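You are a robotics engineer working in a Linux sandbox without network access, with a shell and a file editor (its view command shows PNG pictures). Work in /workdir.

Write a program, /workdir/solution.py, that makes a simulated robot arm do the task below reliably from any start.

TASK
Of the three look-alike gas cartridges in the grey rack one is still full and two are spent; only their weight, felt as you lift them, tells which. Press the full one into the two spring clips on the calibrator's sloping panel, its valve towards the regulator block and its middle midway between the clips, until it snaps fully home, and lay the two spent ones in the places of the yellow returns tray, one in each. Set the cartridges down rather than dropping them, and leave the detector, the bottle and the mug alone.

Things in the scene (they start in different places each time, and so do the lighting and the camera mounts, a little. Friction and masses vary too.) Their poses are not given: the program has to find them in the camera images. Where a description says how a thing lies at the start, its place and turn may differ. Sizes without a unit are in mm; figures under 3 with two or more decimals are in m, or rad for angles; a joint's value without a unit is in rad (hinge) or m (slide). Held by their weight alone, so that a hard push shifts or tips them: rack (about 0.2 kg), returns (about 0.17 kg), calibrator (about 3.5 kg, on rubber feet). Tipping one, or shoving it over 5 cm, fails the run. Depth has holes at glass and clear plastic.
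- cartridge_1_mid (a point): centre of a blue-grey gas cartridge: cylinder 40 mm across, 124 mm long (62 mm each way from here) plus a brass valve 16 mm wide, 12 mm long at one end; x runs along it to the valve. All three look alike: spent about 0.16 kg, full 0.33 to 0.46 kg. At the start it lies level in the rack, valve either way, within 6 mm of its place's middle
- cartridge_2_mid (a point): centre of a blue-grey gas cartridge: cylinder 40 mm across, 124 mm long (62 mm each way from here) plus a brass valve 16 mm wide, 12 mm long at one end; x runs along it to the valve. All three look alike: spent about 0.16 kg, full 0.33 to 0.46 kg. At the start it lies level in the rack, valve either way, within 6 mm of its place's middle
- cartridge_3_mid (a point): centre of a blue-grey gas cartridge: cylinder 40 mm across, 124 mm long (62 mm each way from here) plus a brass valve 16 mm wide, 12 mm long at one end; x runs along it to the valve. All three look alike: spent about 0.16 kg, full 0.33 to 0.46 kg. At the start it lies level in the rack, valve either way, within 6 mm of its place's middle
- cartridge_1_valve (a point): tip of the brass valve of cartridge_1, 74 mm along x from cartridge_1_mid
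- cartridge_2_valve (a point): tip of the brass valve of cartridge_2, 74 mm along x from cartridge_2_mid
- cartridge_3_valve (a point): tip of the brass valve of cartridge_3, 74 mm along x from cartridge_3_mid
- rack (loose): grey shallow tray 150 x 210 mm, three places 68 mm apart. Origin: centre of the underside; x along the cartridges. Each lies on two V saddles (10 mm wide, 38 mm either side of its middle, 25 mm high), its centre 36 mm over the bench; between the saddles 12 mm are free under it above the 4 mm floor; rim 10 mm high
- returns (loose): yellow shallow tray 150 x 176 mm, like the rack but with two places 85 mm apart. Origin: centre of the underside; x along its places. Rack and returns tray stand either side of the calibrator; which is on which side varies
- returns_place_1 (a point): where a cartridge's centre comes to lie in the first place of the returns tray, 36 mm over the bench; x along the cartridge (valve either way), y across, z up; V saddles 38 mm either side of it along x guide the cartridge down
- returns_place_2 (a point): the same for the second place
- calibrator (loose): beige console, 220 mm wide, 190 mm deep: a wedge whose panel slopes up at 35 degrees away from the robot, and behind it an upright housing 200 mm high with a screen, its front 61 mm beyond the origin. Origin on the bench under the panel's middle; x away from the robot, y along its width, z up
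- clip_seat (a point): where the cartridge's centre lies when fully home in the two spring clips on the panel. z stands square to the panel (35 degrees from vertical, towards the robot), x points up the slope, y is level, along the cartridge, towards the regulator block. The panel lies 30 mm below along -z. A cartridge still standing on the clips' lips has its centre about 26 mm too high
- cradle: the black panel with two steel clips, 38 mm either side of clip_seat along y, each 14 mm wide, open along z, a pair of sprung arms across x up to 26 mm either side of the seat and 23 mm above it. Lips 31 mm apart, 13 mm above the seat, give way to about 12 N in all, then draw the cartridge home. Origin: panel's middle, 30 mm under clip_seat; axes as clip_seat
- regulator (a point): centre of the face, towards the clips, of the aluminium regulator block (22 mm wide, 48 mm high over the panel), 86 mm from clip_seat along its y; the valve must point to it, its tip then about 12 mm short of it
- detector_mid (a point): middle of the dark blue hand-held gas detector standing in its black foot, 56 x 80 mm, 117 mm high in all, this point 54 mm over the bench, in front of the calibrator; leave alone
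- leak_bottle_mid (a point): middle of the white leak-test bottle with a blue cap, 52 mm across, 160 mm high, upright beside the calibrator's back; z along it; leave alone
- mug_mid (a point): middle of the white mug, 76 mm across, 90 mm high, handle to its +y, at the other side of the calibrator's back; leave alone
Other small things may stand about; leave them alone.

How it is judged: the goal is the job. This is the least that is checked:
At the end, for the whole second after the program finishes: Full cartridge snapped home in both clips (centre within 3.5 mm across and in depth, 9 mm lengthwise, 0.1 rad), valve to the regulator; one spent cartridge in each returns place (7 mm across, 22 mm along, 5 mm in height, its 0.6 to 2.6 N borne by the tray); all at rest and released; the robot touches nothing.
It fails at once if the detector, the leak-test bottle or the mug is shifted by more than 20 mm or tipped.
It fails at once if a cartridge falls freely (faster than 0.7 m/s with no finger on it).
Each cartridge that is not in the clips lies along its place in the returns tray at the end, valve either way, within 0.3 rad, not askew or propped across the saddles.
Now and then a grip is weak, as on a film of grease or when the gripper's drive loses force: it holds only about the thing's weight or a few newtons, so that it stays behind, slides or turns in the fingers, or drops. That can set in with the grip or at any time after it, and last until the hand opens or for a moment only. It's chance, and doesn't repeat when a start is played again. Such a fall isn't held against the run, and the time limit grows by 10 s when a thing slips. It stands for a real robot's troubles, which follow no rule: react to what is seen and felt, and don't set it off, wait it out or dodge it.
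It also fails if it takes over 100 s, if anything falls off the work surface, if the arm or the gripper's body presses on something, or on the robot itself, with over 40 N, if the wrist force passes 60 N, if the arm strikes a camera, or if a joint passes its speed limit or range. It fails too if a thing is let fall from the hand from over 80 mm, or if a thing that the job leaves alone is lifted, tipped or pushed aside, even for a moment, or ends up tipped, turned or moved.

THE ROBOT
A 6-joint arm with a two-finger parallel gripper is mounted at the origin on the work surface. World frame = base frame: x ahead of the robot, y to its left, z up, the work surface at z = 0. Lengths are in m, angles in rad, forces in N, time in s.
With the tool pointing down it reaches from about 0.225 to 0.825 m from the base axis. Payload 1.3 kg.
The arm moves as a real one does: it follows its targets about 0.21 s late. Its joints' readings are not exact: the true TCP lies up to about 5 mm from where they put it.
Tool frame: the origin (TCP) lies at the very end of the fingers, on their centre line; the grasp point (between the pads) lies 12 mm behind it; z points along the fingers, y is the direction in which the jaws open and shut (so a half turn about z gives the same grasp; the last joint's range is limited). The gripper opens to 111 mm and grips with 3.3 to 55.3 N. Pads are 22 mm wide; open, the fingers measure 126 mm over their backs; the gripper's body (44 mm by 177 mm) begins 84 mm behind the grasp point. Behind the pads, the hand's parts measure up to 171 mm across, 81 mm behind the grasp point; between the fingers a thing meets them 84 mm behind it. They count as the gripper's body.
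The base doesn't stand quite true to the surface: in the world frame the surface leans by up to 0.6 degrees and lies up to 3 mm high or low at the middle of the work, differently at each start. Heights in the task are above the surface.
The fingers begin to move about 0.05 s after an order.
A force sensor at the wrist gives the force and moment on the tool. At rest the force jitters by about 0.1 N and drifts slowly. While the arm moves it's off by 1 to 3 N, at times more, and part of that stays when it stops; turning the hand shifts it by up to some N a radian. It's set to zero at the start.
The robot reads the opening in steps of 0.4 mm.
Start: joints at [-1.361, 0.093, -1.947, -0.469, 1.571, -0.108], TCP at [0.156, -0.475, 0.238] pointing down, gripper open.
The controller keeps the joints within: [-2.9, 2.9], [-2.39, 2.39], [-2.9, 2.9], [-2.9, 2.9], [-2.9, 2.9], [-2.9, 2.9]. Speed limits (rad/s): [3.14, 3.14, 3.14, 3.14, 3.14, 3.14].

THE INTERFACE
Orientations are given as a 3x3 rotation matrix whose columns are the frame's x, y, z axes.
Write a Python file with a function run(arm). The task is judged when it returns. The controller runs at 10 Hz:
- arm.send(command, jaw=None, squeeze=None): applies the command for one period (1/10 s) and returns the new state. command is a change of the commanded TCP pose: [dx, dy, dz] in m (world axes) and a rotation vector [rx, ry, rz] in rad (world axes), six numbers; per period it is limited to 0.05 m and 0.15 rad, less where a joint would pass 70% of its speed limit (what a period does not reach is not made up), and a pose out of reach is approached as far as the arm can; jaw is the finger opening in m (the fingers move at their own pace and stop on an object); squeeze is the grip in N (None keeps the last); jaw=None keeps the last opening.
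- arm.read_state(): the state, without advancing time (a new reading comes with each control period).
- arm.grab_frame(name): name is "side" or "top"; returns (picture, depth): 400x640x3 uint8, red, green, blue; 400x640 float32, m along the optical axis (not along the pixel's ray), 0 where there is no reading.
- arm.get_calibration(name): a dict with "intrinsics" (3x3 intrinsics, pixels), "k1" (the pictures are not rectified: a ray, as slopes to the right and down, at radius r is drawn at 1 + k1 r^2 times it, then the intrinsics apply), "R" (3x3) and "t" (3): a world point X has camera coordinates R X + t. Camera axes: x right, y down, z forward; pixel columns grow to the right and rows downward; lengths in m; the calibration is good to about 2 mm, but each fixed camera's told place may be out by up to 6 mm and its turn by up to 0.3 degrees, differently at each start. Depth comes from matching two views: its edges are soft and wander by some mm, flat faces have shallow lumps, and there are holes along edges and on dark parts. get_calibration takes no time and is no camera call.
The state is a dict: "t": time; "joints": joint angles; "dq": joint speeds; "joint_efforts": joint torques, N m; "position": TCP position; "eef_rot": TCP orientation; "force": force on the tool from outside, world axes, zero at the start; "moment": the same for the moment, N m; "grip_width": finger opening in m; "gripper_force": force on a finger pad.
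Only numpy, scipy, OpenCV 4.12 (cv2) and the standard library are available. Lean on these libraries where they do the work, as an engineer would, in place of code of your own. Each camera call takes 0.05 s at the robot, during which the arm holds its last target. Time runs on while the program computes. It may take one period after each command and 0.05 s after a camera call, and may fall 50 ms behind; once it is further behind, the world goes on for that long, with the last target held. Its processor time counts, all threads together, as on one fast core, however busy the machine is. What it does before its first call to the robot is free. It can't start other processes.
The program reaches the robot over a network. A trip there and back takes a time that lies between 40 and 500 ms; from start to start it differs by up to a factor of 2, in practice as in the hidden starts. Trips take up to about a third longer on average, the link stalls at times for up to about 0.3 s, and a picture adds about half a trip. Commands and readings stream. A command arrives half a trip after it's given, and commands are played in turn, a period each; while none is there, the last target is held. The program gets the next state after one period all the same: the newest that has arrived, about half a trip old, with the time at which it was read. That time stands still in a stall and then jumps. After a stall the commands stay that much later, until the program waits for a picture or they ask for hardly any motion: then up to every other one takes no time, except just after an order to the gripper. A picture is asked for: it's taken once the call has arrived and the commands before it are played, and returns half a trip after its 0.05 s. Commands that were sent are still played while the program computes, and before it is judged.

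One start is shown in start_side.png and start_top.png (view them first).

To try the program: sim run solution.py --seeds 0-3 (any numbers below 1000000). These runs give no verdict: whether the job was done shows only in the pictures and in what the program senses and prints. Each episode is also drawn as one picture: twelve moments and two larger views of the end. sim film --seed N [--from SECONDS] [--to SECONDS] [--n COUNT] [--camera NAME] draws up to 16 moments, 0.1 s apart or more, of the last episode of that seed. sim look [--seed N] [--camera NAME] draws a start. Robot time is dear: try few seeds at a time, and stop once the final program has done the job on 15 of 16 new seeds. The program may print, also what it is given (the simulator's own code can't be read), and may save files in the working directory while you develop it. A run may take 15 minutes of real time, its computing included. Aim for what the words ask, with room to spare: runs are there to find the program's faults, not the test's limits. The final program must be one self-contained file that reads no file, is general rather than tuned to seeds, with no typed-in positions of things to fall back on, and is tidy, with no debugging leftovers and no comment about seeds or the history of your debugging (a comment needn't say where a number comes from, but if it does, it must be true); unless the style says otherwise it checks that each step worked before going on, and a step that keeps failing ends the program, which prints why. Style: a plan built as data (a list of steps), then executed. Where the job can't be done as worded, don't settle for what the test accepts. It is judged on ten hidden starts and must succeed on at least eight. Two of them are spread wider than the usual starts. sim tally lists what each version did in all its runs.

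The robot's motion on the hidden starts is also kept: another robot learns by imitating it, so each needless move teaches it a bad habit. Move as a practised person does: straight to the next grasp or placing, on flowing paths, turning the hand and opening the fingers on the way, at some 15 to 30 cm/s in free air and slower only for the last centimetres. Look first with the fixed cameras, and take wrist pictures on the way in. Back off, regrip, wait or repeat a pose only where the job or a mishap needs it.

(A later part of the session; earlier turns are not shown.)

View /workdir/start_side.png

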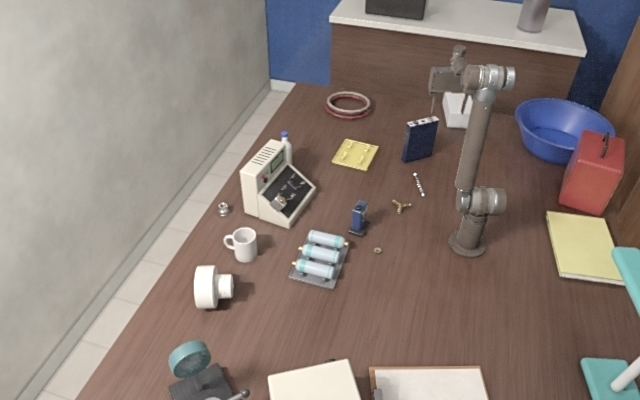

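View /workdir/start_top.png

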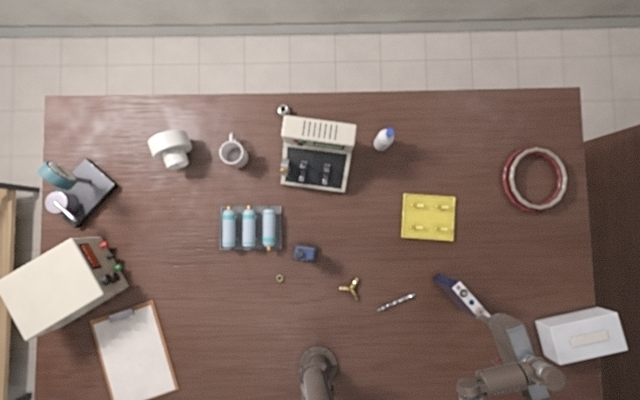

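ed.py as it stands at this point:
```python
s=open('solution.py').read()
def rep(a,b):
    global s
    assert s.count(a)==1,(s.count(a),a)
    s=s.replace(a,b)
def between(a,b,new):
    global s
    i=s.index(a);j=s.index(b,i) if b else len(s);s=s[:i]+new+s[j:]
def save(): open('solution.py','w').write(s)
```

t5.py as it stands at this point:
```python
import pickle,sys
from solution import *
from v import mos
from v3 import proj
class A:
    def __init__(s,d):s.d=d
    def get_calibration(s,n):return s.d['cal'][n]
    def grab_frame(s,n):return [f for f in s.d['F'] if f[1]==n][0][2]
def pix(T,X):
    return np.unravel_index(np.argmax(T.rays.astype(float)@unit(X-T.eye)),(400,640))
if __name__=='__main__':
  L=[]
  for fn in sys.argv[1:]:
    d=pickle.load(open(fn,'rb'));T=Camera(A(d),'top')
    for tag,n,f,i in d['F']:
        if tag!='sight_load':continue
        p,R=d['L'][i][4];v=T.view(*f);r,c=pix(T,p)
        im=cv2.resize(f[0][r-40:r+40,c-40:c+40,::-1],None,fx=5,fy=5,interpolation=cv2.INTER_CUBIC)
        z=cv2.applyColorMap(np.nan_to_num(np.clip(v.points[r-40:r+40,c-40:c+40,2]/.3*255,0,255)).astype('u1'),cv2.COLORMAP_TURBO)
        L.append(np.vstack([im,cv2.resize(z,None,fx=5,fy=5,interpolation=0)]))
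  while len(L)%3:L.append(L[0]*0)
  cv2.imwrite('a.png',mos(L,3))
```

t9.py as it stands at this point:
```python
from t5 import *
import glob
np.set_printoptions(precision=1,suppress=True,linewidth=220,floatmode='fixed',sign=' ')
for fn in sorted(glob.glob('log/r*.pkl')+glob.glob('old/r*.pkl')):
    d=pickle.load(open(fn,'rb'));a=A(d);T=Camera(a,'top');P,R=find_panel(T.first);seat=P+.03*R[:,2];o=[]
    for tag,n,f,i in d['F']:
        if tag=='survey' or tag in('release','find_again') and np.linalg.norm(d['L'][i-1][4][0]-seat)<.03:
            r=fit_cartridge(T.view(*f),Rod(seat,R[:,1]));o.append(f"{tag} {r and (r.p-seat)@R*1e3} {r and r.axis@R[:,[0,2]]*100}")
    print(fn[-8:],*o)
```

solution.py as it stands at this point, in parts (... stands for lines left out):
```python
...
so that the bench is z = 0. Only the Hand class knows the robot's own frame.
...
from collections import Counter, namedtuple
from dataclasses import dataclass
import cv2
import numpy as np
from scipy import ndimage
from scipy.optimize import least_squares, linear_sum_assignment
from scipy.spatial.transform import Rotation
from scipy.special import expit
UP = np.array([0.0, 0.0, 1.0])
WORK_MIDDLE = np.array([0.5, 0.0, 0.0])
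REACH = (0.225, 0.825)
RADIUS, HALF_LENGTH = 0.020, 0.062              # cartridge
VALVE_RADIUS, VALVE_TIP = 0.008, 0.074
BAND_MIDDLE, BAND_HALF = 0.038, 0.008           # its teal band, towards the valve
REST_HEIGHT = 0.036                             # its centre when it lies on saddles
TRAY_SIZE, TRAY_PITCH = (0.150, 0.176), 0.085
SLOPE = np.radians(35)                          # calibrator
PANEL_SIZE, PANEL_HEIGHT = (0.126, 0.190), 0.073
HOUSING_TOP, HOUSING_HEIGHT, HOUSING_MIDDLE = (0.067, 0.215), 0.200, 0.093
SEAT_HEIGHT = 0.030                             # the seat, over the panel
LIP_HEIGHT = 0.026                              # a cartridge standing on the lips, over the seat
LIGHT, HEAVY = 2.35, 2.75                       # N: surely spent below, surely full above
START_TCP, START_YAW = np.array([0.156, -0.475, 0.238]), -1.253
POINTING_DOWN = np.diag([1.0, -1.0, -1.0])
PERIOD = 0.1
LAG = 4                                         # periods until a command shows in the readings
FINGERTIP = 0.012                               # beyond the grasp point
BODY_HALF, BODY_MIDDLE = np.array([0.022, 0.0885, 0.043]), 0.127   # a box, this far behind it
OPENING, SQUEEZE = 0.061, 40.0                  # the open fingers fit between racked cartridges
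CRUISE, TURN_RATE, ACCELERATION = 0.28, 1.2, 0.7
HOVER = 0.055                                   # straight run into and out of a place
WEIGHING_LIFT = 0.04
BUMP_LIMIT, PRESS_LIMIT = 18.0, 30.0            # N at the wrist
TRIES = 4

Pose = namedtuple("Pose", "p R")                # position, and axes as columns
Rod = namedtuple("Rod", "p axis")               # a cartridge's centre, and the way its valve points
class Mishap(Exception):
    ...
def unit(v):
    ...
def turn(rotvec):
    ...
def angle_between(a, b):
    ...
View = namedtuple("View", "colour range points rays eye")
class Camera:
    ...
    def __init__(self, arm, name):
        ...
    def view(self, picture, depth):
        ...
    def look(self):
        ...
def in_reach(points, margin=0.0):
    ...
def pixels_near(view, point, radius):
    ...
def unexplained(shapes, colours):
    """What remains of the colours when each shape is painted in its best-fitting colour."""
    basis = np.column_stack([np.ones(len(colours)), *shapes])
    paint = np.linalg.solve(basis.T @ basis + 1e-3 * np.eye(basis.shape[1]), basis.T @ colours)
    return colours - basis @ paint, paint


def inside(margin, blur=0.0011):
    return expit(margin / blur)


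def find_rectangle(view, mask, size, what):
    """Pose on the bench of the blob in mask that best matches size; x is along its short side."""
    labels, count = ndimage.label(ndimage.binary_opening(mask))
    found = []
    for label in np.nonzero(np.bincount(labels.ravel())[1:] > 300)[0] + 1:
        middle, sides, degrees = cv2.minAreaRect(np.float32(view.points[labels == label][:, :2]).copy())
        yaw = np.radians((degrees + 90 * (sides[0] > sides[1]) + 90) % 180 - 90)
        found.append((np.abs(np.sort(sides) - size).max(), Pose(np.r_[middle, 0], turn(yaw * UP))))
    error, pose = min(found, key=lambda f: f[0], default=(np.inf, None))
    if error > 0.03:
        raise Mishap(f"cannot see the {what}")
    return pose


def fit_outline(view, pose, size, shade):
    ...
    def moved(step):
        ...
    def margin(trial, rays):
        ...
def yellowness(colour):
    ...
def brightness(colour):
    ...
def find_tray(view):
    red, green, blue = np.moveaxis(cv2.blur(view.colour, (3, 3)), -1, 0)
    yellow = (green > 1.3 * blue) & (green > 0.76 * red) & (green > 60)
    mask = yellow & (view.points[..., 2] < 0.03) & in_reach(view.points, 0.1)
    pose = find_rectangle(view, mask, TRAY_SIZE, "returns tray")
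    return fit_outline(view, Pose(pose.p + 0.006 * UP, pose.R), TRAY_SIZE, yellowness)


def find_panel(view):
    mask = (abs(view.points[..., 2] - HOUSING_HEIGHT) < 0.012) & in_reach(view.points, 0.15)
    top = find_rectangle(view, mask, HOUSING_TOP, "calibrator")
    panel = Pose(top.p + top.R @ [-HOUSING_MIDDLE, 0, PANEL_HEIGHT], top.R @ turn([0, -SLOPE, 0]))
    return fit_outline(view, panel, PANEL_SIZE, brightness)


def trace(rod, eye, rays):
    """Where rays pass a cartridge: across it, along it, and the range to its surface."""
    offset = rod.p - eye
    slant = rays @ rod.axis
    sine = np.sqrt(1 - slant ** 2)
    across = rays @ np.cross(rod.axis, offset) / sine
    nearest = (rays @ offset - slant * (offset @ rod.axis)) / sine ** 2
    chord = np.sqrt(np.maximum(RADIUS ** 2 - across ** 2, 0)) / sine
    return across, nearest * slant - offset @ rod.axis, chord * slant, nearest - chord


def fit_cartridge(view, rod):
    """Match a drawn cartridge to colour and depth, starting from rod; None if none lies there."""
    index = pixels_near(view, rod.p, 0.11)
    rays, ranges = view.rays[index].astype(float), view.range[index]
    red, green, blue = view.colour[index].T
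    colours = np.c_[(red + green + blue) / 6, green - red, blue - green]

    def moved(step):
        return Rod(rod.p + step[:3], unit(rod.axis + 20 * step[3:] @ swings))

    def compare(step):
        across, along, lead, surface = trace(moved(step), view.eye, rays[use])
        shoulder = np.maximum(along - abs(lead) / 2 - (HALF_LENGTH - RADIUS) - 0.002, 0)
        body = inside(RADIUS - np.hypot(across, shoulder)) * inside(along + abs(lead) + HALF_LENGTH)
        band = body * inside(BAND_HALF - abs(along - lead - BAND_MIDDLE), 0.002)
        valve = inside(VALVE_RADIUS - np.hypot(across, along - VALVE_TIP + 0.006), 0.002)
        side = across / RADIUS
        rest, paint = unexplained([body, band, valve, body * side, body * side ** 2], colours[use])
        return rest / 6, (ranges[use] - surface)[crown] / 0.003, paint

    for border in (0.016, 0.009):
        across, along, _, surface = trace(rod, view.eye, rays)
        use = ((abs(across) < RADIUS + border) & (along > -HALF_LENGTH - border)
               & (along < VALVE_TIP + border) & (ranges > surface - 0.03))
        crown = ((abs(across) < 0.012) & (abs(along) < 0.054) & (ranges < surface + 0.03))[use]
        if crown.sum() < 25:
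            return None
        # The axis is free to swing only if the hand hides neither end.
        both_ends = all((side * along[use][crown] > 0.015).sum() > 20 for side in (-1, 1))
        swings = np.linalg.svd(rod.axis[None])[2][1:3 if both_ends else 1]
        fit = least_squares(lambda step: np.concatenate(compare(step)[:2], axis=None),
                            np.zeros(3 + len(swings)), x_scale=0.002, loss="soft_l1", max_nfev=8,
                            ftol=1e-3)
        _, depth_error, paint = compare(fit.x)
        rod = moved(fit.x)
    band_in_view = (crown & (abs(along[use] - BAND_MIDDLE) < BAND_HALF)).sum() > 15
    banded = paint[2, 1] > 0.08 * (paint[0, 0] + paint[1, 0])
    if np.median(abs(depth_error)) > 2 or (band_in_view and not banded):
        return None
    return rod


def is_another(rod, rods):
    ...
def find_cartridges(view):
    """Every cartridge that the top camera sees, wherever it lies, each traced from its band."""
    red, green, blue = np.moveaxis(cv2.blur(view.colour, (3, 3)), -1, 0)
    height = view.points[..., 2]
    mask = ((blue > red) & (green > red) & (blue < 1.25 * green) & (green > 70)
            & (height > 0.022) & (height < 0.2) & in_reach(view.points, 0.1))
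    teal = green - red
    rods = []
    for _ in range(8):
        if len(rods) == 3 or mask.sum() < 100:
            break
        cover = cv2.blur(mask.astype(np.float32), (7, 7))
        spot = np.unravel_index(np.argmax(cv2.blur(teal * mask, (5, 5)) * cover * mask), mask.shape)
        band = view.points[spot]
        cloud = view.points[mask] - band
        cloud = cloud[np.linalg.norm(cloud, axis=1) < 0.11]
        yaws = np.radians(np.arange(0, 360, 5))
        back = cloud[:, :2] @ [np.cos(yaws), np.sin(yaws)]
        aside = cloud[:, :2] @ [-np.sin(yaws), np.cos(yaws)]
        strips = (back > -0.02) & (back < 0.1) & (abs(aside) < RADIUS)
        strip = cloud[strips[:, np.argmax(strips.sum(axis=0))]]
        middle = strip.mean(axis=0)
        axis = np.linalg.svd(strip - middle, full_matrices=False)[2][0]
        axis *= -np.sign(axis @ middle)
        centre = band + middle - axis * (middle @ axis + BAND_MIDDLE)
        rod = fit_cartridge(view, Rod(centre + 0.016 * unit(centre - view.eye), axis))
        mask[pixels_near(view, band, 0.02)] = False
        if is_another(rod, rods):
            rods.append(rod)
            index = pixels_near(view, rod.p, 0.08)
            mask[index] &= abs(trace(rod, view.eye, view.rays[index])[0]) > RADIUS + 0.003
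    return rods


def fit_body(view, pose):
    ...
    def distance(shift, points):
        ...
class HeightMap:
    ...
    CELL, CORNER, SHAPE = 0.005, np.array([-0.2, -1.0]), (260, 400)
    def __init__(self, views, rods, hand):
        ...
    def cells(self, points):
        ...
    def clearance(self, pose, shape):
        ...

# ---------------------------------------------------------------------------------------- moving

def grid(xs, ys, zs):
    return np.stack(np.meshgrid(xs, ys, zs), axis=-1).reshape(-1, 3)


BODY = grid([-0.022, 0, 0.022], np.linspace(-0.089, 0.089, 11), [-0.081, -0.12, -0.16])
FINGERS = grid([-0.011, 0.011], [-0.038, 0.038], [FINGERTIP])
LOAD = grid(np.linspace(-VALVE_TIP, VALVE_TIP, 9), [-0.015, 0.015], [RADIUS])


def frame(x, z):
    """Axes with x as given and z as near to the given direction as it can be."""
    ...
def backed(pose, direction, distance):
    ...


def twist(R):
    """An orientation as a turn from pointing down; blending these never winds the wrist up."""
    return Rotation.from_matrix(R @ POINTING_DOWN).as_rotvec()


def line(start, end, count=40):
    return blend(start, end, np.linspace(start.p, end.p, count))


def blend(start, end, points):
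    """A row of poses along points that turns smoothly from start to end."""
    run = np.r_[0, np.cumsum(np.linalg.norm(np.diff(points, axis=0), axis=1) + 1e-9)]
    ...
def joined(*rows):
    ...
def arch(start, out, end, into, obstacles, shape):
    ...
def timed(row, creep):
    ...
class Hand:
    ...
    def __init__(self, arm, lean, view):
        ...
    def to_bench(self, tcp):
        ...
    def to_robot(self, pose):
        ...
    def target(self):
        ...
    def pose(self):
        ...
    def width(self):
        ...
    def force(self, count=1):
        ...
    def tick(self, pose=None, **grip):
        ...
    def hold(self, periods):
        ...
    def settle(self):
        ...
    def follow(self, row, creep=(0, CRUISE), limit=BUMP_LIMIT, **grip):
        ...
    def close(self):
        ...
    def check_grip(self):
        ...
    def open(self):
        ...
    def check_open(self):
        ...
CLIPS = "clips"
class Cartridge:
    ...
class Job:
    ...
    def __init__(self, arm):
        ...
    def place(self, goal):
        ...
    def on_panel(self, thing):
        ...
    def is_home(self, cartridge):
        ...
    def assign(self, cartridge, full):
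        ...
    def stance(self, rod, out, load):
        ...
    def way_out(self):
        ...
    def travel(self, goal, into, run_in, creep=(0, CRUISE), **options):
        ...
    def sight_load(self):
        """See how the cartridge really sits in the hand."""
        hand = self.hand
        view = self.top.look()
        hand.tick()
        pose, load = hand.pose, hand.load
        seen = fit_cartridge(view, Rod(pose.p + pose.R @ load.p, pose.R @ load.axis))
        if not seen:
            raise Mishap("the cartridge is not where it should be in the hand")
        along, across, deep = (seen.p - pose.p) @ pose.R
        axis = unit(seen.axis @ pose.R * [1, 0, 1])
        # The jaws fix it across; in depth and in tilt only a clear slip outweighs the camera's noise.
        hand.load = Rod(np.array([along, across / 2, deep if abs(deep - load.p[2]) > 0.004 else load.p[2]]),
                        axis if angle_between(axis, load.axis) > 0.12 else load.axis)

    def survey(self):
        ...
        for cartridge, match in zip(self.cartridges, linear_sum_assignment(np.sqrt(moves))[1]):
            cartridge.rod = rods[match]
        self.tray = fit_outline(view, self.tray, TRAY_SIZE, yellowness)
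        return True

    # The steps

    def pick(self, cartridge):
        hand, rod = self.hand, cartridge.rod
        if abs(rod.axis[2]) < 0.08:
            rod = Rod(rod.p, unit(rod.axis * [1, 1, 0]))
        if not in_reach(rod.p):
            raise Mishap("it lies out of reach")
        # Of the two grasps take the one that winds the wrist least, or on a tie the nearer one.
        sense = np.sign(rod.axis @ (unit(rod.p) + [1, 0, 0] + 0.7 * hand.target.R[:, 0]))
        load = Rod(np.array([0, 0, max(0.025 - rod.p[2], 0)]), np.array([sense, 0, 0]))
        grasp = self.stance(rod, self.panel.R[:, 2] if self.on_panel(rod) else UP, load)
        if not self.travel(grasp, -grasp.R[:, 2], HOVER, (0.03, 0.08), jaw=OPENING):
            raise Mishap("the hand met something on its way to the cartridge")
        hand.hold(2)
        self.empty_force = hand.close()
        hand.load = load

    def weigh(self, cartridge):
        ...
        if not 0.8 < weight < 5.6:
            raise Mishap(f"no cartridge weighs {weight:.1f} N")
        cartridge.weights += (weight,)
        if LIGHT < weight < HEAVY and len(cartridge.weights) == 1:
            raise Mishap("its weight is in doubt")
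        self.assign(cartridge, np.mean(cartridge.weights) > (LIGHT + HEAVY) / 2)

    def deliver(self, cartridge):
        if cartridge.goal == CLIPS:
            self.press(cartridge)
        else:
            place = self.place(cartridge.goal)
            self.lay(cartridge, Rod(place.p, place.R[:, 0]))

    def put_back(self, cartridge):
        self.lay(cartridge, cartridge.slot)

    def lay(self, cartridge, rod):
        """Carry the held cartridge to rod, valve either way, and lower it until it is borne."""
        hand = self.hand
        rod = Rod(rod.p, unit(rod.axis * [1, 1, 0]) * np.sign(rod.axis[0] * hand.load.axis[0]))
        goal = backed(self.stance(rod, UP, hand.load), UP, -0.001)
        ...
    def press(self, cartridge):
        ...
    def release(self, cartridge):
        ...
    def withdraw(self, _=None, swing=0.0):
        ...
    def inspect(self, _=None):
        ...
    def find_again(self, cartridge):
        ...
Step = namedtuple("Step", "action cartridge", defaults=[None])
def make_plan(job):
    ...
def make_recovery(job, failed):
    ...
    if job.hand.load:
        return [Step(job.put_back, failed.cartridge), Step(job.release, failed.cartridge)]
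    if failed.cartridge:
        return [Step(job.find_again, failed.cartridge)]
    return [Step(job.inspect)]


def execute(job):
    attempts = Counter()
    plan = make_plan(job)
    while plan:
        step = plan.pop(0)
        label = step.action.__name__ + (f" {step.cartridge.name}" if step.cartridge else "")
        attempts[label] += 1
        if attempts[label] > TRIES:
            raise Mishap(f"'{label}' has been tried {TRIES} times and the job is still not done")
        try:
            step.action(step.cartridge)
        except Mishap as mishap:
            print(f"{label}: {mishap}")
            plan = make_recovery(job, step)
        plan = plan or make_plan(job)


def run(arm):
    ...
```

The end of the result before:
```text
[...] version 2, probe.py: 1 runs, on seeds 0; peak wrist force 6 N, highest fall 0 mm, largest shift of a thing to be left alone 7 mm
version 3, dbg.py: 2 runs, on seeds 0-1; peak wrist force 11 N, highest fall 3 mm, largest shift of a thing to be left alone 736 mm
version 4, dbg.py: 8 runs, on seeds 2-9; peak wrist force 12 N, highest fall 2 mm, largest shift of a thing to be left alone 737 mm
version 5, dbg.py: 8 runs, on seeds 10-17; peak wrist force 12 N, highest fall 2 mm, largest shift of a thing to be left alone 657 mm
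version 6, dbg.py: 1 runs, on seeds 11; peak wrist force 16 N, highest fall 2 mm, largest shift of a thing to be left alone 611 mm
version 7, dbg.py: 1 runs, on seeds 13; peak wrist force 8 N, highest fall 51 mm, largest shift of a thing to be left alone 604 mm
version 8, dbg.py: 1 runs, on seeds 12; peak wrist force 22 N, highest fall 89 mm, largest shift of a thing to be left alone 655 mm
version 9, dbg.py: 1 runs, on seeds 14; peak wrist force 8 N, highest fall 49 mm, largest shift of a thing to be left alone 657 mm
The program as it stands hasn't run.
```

```bash
cd /workdir; python3 - <<'E'
from ed import *
rep("labels, count = ndimage.label(ndimage.binary_opening(mask))","labels = ndimage.label(ndimage.binary_opening(mask))[0]")
rep("cv2.minAreaRect(np.float32(view.points[labels == label][:, :2]).copy())","cv2.minAreaRect(view.points[labels == label, :2].astype(np.float32))")
rep("(green > 0.76 * red) & (green > 60)","(green > 0.7 * red) & (green > 45)")
rep('''    mask = ((blue > red) & (green > red) & (blue < 1.25 * green) & (green > 70)
            & (height''','''    mask = ((np.minimum(green, blue) > 0.95 * red) & (blue < 1.3 * green) & (green > 55)
            & (height''')
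rep('''        if len(rods) == 3 or mask.sum() < 100:
            break
''','')
rep('''        band = view.points[spot]
''','''        if len(rods) == 3 or not mask[spot]:
            break
        band = view.points[spot]
''')
rep("axis *= -np.sign(axis @ middle)","axis *= np.copysign(1, -axis @ middle)")
rep("sine = np.sqrt(1 - slant ** 2)","sine = np.sqrt(np.maximum(1 - slant ** 2, 1e-4))")
rep('''        # The jaws fix it across; in depth and in tilt only a clear slip outweighs the camera's noise.
        hand.load = Rod(np.array([along, across / 2, deep if abs(deep - load.p[2]) > 0.004 else load.p[2]]),
                        axis if angle_between(axis, load.axis) > 0.12 else load.axis)
''','''        # Across, jaws and camera are trusted alike; in depth and tilt only a clear slip counts.
        slid, turned = abs(deep - load.p[2]) > 0.004, angle_between(axis, load.axis) > 0.12
        hand.load = Rod(np.array([along, across / 2, deep if slid else load.p[2]]),
                        axis if turned else load.axis)
''')
rep('''    def pick(self, cartridge):
''','''    def pick(self, cartridge):
        """Take the cartridge by its middle."""
''')
rep('''    def deliver(self, cartridge):
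''','''    def deliver(self, cartridge):
        """Bring the held cartridge to its goal."""
''')
rep('''    def put_back(self, cartridge):
''','''    def put_back(self, cartridge):
        """Return the held cartridge to the rack, to be taken afresh."""
''')
rep('''def execute(job):
''','''def execute(job):
    """Work through the plan, planning anew after a recovery, until nothing is left to do."""
''')
rep('''def inside(margin, blur=0.0011):
''','''def inside(margin, blur=0.0011):
    """A soft edge: 1 well within a shape, 0 well outside it."""
''')
rep('''def find_panel(view):
''','''def find_panel(view):
    """The black panel's middle (x up the slope, z square to it), found from the housing's top."""
''')
rep('''def line(start, end, count=40):
    return blend(start, end, np.linspace(start.p, end.p, count))''','''def line(start, end):
    return blend(start, end, np.linspace(start.p, end.p, 40))''')
rep("BODY = grid(","# Points on the undersides of the hand and its load, in the hand's frame.\nBODY = grid(")
rep("CRUISE, TURN_RATE, ACCELERATION = 0.28, 1.2, 0.7","CRUISE, TURN_RATE, ACCELERATION = 0.28, 1.2, 0.7    # m/s, rad/s, m/s^2")
save()
E
cat > t11.py <<'E'
from t5 import *
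import glob
np.set_printoptions(precision=1,suppress=True,linewidth=220,floatmode='fixed',sign=' ')
L=[];bad=0;n=0;worst=0
for fn in sorted(glob.glob('log/r*.pkl')):
    d=pickle.load(open(fn,'rb'));a=A(d);T=Camera(a,'top');v0=T.first;v1=T.view(*d['F'][-1][2])
    r0,r1=find_cartridges(v0),find_cartridges(v1)
    print(fn[-8:],len(r0),len(r1),np.sort([np.linalg.norm(a.p-b.p)*1e3 for a in r0 for b in r1 if b.p[2]<.06])[::-1],'cal shift',(find_panel(v1).p-find_panel(v0).p)[:2]*1e3)
    L.append(np.clip(abs(cv2.blur(v1.colour,(2,2))-cv2.blur(v0.colour,(2,2)))*3,0,255).astype('u1')[80:340,100:560,::-1])
    for g in ([1.08,1,.9],[.9,1,1.08],[.5]*3,[1.3]*3,[1,.94,1]):
      for v,r in((v0,r0),(v1,r1)):
        w=v._replace(colour=np.clip(v.colour*np.float32(g),0,255));q=find_cartridges(w);n+=1
        e=max(min(np.linalg.norm(x.p-y.p)+.02*np.linalg.norm(x.axis-y.axis) for y in q) for x in r) if q else 1
        if v is v0:
            try:e=max(e,np.linalg.norm(find_tray(w).p-find_tray(v).p),np.linalg.norm(find_panel(w).p-find_panel(v).p))
            except Mishap as m:e=9
        if e>.003:bad+=1;print('   BAD',g,v is v0,len(q),e)
print(bad,n);cv2.imwrite('a.png',mos(L,4))
E
OMP_NUM_THREADS=1 python3 t11.py
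```

View /workdir/a.png

```text
7089.pkl 3 3 [ 726.8  660.2  639.9  598.0  573.2  510.8] cal shift [-0.6 -0.0]
   BAD [1.08, 1, 0.9] True 3 9
   BAD [1.08, 1, 0.9] False 3 0.07411682270501106
   BAD [0.9, 1, 1.08] False 3 0.45718585020269364
7423.pkl 3 3 [ 734.5  667.3  650.8  603.0  583.7  519.7] cal shift [-0.2 -0.4]
   BAD [1.08, 1, 0.9] True 3 9
   BAD [1.08, 1, 0.9] False 3 0.04669638533966812
9487.pkl 3 3 [ 703.0  636.5  618.9  568.7  552.4  484.5] cal shift [-0.1 -0.2]
   BAD [1.08, 1, 0.9] True 3 9
   BAD [1.08, 1, 0.9] False 3 0.04255278569243272
2661.pkl 3 3 [ 710.7  646.3  624.9  579.9  560.7  494.5] cal shift [-0.1  0.1]
   BAD [1.08, 1, 0.9] True 3 9
1097.pkl 3 3 [ 727.2  658.9  644.5  592.2  576.0  509.1] cal shift [-0.5 -0.1]
   BAD [1.08, 1, 0.9] True 3 9
   BAD [1.08, 1, 0.9] False 3 0.060070387814157064
2641.pkl 3 3 [ 705.9  638.7  622.7  570.8  555.2  487.4] cal shift [-0.8  0.1]
   BAD [1.08, 1, 0.9] True 2 9
   BAD [1.08, 1, 0.9] False 3 0.08509025781106275
   BAD [0.9, 1, 1.08] True 3 9
   BAD [0.9, 1, 1.08] False 2 0.32410773804651694
   BAD [0.5, 0.5, 0.5] True 3 9
   BAD [1.3, 1.3, 1.3] True 3 9
   BAD [1, 0.94, 1] True 3 9
4243.pkl 3 3 [ 705.9  641.4  620.6  574.0  556.5  489.5] cal shift [-0.5 -0.0]
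   BAD [1.08, 1, 0.9] True 3 9
   BAD [1.08, 1, 0.9] False 3 0.0873825718505486
9214.pkl 3 3 [ 732.0  665.2  648.8  597.5  582.0  514.3] cal shift [-0.1 -0.2]
   BAD [1.08, 1, 0.9] True 3 0.08819343220283778
   BAD [1.08, 1, 0.9] False 3 0.09315970501114404
0918.pkl 3 3 [ 737.0  669.7  652.4  605.5  585.2  521.1] cal shift [-0.2 -0.3]
   BAD [1.08, 1, 0.9] True 3 9
   BAD [1.08, 1, 0.9] False 3 0.09229143488433575
2084.pkl 3 3 [ 727.0  660.4  640.5  598.2  573.8  511.5] cal shift [-0.6 -0.0]
   BAD [1.08, 1, 0.9] True 3 9
   BAD [1.08, 1, 0.9] False 3 0.08488330161546012
   BAD [0.9, 1, 1.08] False 3 0.45798487778698277
0073.pkl 3 3 [ 713.0  648.8  627.9  582.5  563.9  497.8] cal shift [-0.1  0.1]
   BAD [1.08, 1, 0.9] True 3 9
3806.pkl 3 3 [ 727.2  658.8  644.6  592.1  576.1  509.3] cal shift [-0.1 -0.0]
   BAD [1.08, 1, 0.9] True 3 9
   BAD [1.08, 1, 0.9] False 3 0.0594452857179545
29 120
```

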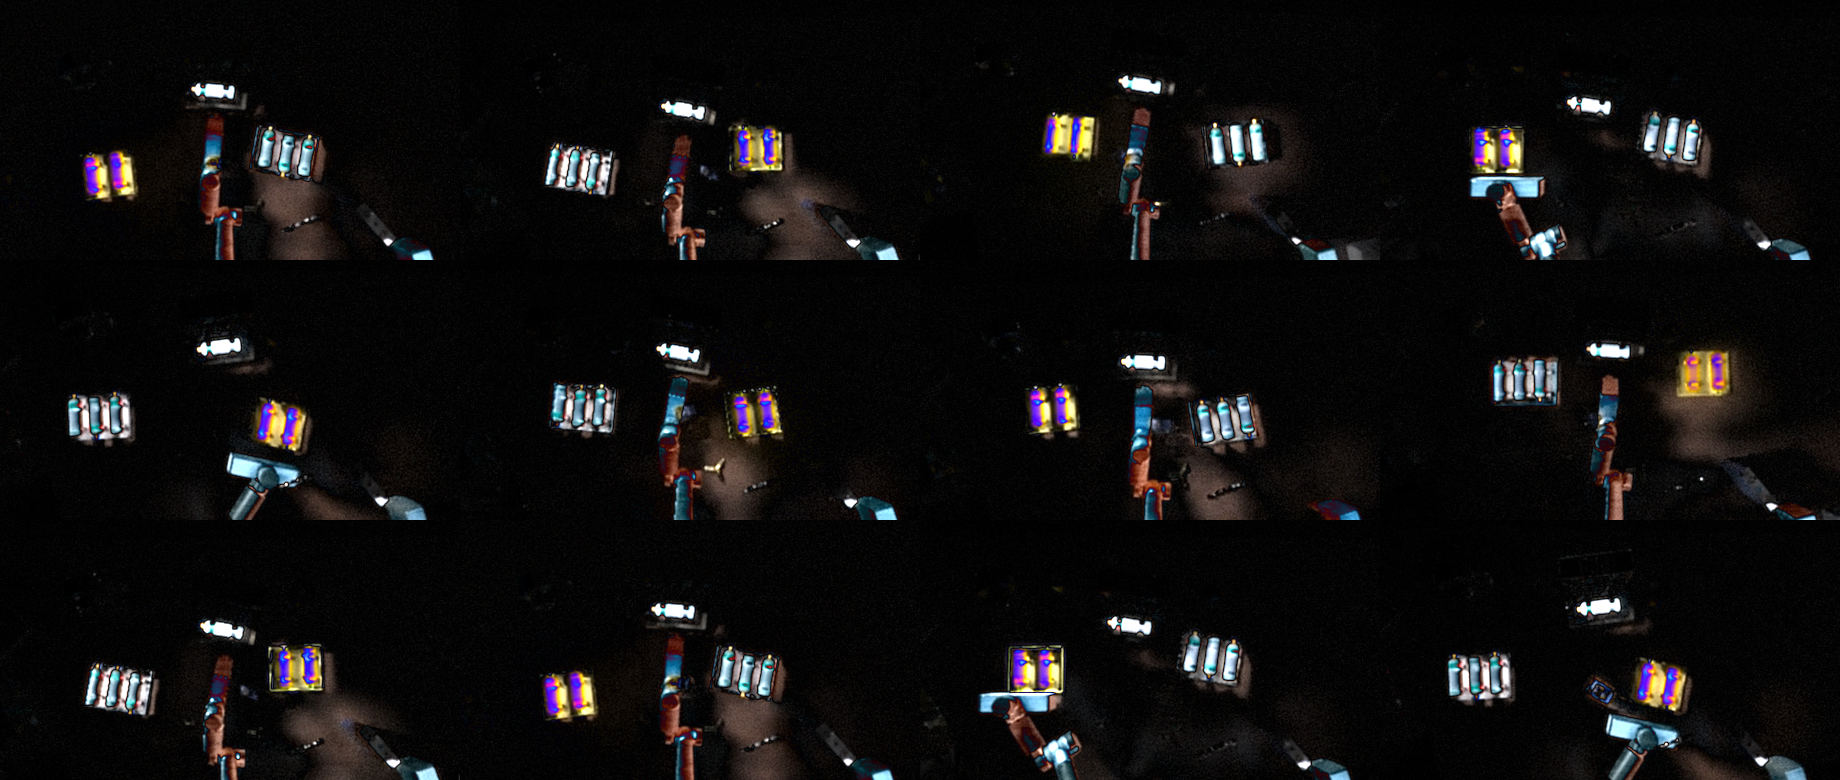

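```bash
cd /workdir; cat > t12.py <<'E'
from t5 import *
import glob
np.set_printoptions(precision=2,suppress=True,linewidth=220,floatmode='fixed')
for fn in sorted(glob.glob('log/r*.pkl')[:]+glob.glob('old/r*.pkl')):
    d=pickle.load(open(fn,'rb'));T=Camera(A(d),'top');v=T.first;P=v.points;z=P[...,2];r=in_reach(P)
    f=lambda c:(lambda m:np.r_[m[0]/m[1],m[2]/m[1],m[1]/255])(np.median(c,0))
    rods=find_cartridges(v)
    print(fn[-8:],'hous',f(v.colour[(abs(z-.2)<.01)&r&(P[...,0]>.5)]),'bench',f(v.colour[(abs(z)<.01)&r]),'tray',f(v.colour[pixels_near(v,d['tray'][0],.06)]),'cart',f(np.vstack([v.colour[pixels_near(v,q.p,.015)] for q in rods])),'band',f(np.vstack([v.colour[pixels_near(v,q.p+q.axis*.038+.02*UP,.007)] for q in rods])))
E
python3 t12.py
```

```text
7089.pkl hous [1.04 0.94 0.85] bench [1.32 0.88 0.40] tray [1.13 0.61 0.83] cart [0.96 1.06 0.80] band [0.76 1.03 0.71]
7423.pkl hous [1.05 0.93 0.78] bench [1.29 0.88 0.36] tray [1.06 0.56 0.77] cart [0.96 1.05 0.75] band [0.80 1.01 0.80]
9487.pkl hous [1.05 0.94 0.75] bench [1.30 0.92 0.33] tray [1.06 0.58 0.81] cart [0.97 1.06 0.72] band [0.75 1.03 0.62]
2661.pkl hous [1.05 0.94 0.84] bench [1.27 0.90 0.36] tray [1.09 0.58 0.84] cart [0.96 1.07 0.71] band [0.73 1.03 0.68]
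1097.pkl hous [1.05 0.95 0.83] bench [1.27 0.90 0.36] tray [1.17 0.57 0.73] cart [0.96 1.07 0.78] band [0.76 1.03 0.77]
2641.pkl hous [1.05 0.94 0.86] bench [1.37 0.87 0.35] tray [1.09 0.58 0.82] cart [0.96 1.06 0.80] band [0.76 1.03 0.76]
4243.pkl hous [1.04 0.95 0.86] bench [1.38 0.84 0.35] tray [1.08 0.60 0.87] cart [0.95 1.07 0.77] band [0.72 1.03 0.71]
9214.pkl hous [1.05 0.95 0.69] bench [1.30 0.90 0.34] tray [1.15 0.56 0.63] cart [0.96 1.07 0.69] band [0.76 1.04 0.66]
0918.pkl hous [1.05 0.93 0.78] bench [1.29 0.88 0.36] tray [1.06 0.56 0.77] cart [0.96 1.05 0.75] band [0.80 1.01 0.80]
2084.pkl hous [1.04 0.94 0.85] bench [1.32 0.88 0.40] tray [1.13 0.61 0.83] cart [0.96 1.06 0.80] band [0.76 1.03 0.71]
0073.pkl hous [1.05 0.94 0.84] bench [1.27 0.90 0.36] tray [1.09 0.58 0.84] cart [0.96 1.07 0.71] band [0.73 1.03 0.68]
3806.pkl hous [1.05 0.95 0.83] bench [1.27 0.90 0.36] tray [1.17 0.57 0.73] cart [0.96 1.07 0.78] band [0.76 1.03 0.77]
9996.pkl hous [1.04 0.93 0.90] bench [1.26 0.89 0.37] tray [1.07 0.58 0.85] cart [0.95 1.05 0.77] band [0.73 1.02 0.72]
0892.pkl hous [1.05 0.94 0.69] bench [1.36 0.87 0.27] tray [1.10 0.58 0.74] cart [0.97 1.06 0.68] band [0.74 1.03 0.58]
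8489.pkl hous [1.05 0.94 0.75] bench [1.31 0.89 0.34] tray [1.17 0.61 0.75] cart [0.95 1.06 0.74] band [0.75 1.02 0.63]
8747.pkl hous [1.06 0.94 0.78] bench [1.33 0.90 0.34] tray [1.15 0.60 0.78] cart [0.97 1.06 0.74] band [0.74 1.03 0.64]
0926.pkl hous [1.06 0.94 0.77] bench [1.30 0.90 0.36] tray [1.15 0.62 0.80] cart [0.97 1.05 0.74] band [0.76 1.02 0.65]
1105.pkl hous [1.04 0.95 0.87] bench [1.33 0.87 0.34] tray [1.14 0.59 0.79] cart [0.95 1.07 0.82] band [0.75 1.03 0.80]
0962.pkl hous [1.06 0.96 0.70] bench [1.38 0.86 0.29] tray [1.12 0.62 0.76] cart [0.97 1.07 0.69] band [0.74 1.04 0.58]
8055.pkl hous [1.06 0.94 0.69] bench [1.27 0.88 0.34] tray [1.13 0.59 0.65] cart [0.97 1.06 0.68] band [0.76 1.02 0.65]
0290.pkl hous [1.04 0.93 0.71] bench [1.41 0.86 0.28] tray [1.09 0.58 0.69] cart [0.96 1.06 0.69] band [0.79 1.02 0.74]
7923.pkl hous [1.06 0.93 0.84] bench [1.40 0.86 0.33] tray [1.19 0.58 0.73] cart [0.97 1.05 0.81] band [0.78 1.01 0.82]
```

```bash
cd /workdir; python3 - <<'E'
from ed import *
between("    yellow = (green","    pose = find_rectangle(view, mask, TRAY",'''    low = (view.points[..., 2] < 0.03) & in_reach(view.points, 0.1)
    blueness = blue / (green + 1)
    mask = low & (blueness < 0.82 * np.median(blueness[low])) & (green > 0.73 * red)
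''')
rep('''        crown = ((abs(across) < 0.012) & (abs(along) < 0.054) & (ranges < surface + 0.03))[use]
        if crown.sum() < 25:
''','''        top = ((abs(across) < 0.012) & (abs(along) < 0.054))[use]
        crown = top & (ranges < surface + 0.02)[use]
        if crown.sum() < 25:
''')
rep('''    if np.median(abs(depth_error)) > 2 or (band_in_view and not banded):
        return None
    return rod
''','''    solid = crown.sum() > 0.85 * top.sum() and np.median(abs(depth_error)) < 2
    return rod if solid and (banded or not band_in_view) else None
''')
rep("> 0.95 * red)","> 0.97 * red)")
save()
E
sed -i 's/\[1.08,1,.9\],\[.9,1,1.08\]/[1.04,1,.96],[.96,1,1.04]/; s/,.94,1/,.97,1/; s/glob.glob(.log\/r\*.pkl.)/glob.glob("[lo]??\/r*.pkl")/' t11.py; OMP_NUM_THREADS=1 python3 t11.py | cut -c1-60; python3 t9.py | grep -c None;  python3 t9.py | grep None
```

```text
7089.pkl 3 3 [ 726.8  660.3  639.9  598.0  573.2  510.8] cal
7423.pkl 3 3 [ 734.6  667.3  650.8  603.0  583.6  519.7] cal
9487.pkl 3 3 [ 703.0  636.5  618.9  568.7  552.3  484.5] cal
2661.pkl 3 3 [ 710.6  646.3  624.9  579.9  560.7  494.5] cal
1097.pkl 3 3 [ 727.2  658.9  644.5  592.2  576.1  509.2] cal
2641.pkl 3 3 [ 705.8  638.7  622.7  570.8  555.2  487.4] cal
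4243.pkl 3 3 [ 705.9  641.4  620.6  574.0  556.5  489.5] cal
9214.pkl 3 3 [ 732.0  665.2  648.8  597.5  582.0  514.3] cal
0918.pkl 3 3 [ 737.0  669.7  652.4  605.6  585.2  521.1] cal
2084.pkl 3 3 [ 727.0  660.4  640.5  598.2  573.8  511.5] cal
0073.pkl 3 3 [ 712.9  648.7  627.9  582.4  563.9  497.8] cal
3806.pkl 3 3 [ 727.2  658.8  644.6  592.1  576.1  509.2] cal
9996.pkl 3 3 [ 731.8  664.2  647.4  596.5  579.7  512.0] cal
0892.pkl 3 3 [ 718.5  651.0  636.1  584.9  568.5  502.0] cal
8489.pkl 3 3 [ 736.6  669.9  650.9  604.1  584.3  518.7] cal
8747.pkl 3 3 [ 723.5  656.1  640.6  588.0  573.2  505.4] cal
0926.pkl 3 3 [ 721.8  655.5  637.2  587.7  571.0  503.3] cal
1105.pkl 3 3 [ 709.4  642.2  625.2  574.6  558.1  490.5] cal
0962.pkl 3 3 [ 736.7  668.8  654.1  600.9  586.3  518.0] cal
8055.pkl 3 3 [ 740.1  672.3  657.9  603.6  590.1  521.6] cal
0290.pkl 3 3 [ 727.6  660.6  642.5  592.8  575.5  507.7] cal
7923.pkl 3 3 [ 733.8  668.9  650.6  604.2  585.4  520.5] cal
0 220
2
2084.pkl survey None None survey None None release [ 0.2 -0.4  0.3] [ 1.2  0.9] survey [ 0.4 -1.2  0.2] [ 0.4 -0.8]
3806.pkl survey None None survey None None release [ 1.9  3.3  1.2] [-0.2  0.6] survey [ 0.7  2.8 -0.4] [ 0.9  0.5]
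Traceback (most recent call last):
  File "/workdir/t11.py", line 18, in <module>
    print(bad,n);cv2.imwrite('a.png',mos(L,4))
                                     ~~~^^^^^
  File "/workdir/v.py", line 5, in mos
    return np.vstack([np.hstack(L[i:i+n]) for i in range(0,len(L),n)])
           ~~~~~~~~~^^^^^^^^^^^^^^^^^^^^^^^^^^^^^^^^^^^^^^^^^^^^^^^^^^
ValueError: all the input array dimensions except for the concatenation axis must match exactly, but along dimension 1, the array at index 0 has size 1840 and the array at index 5 has size 920
```

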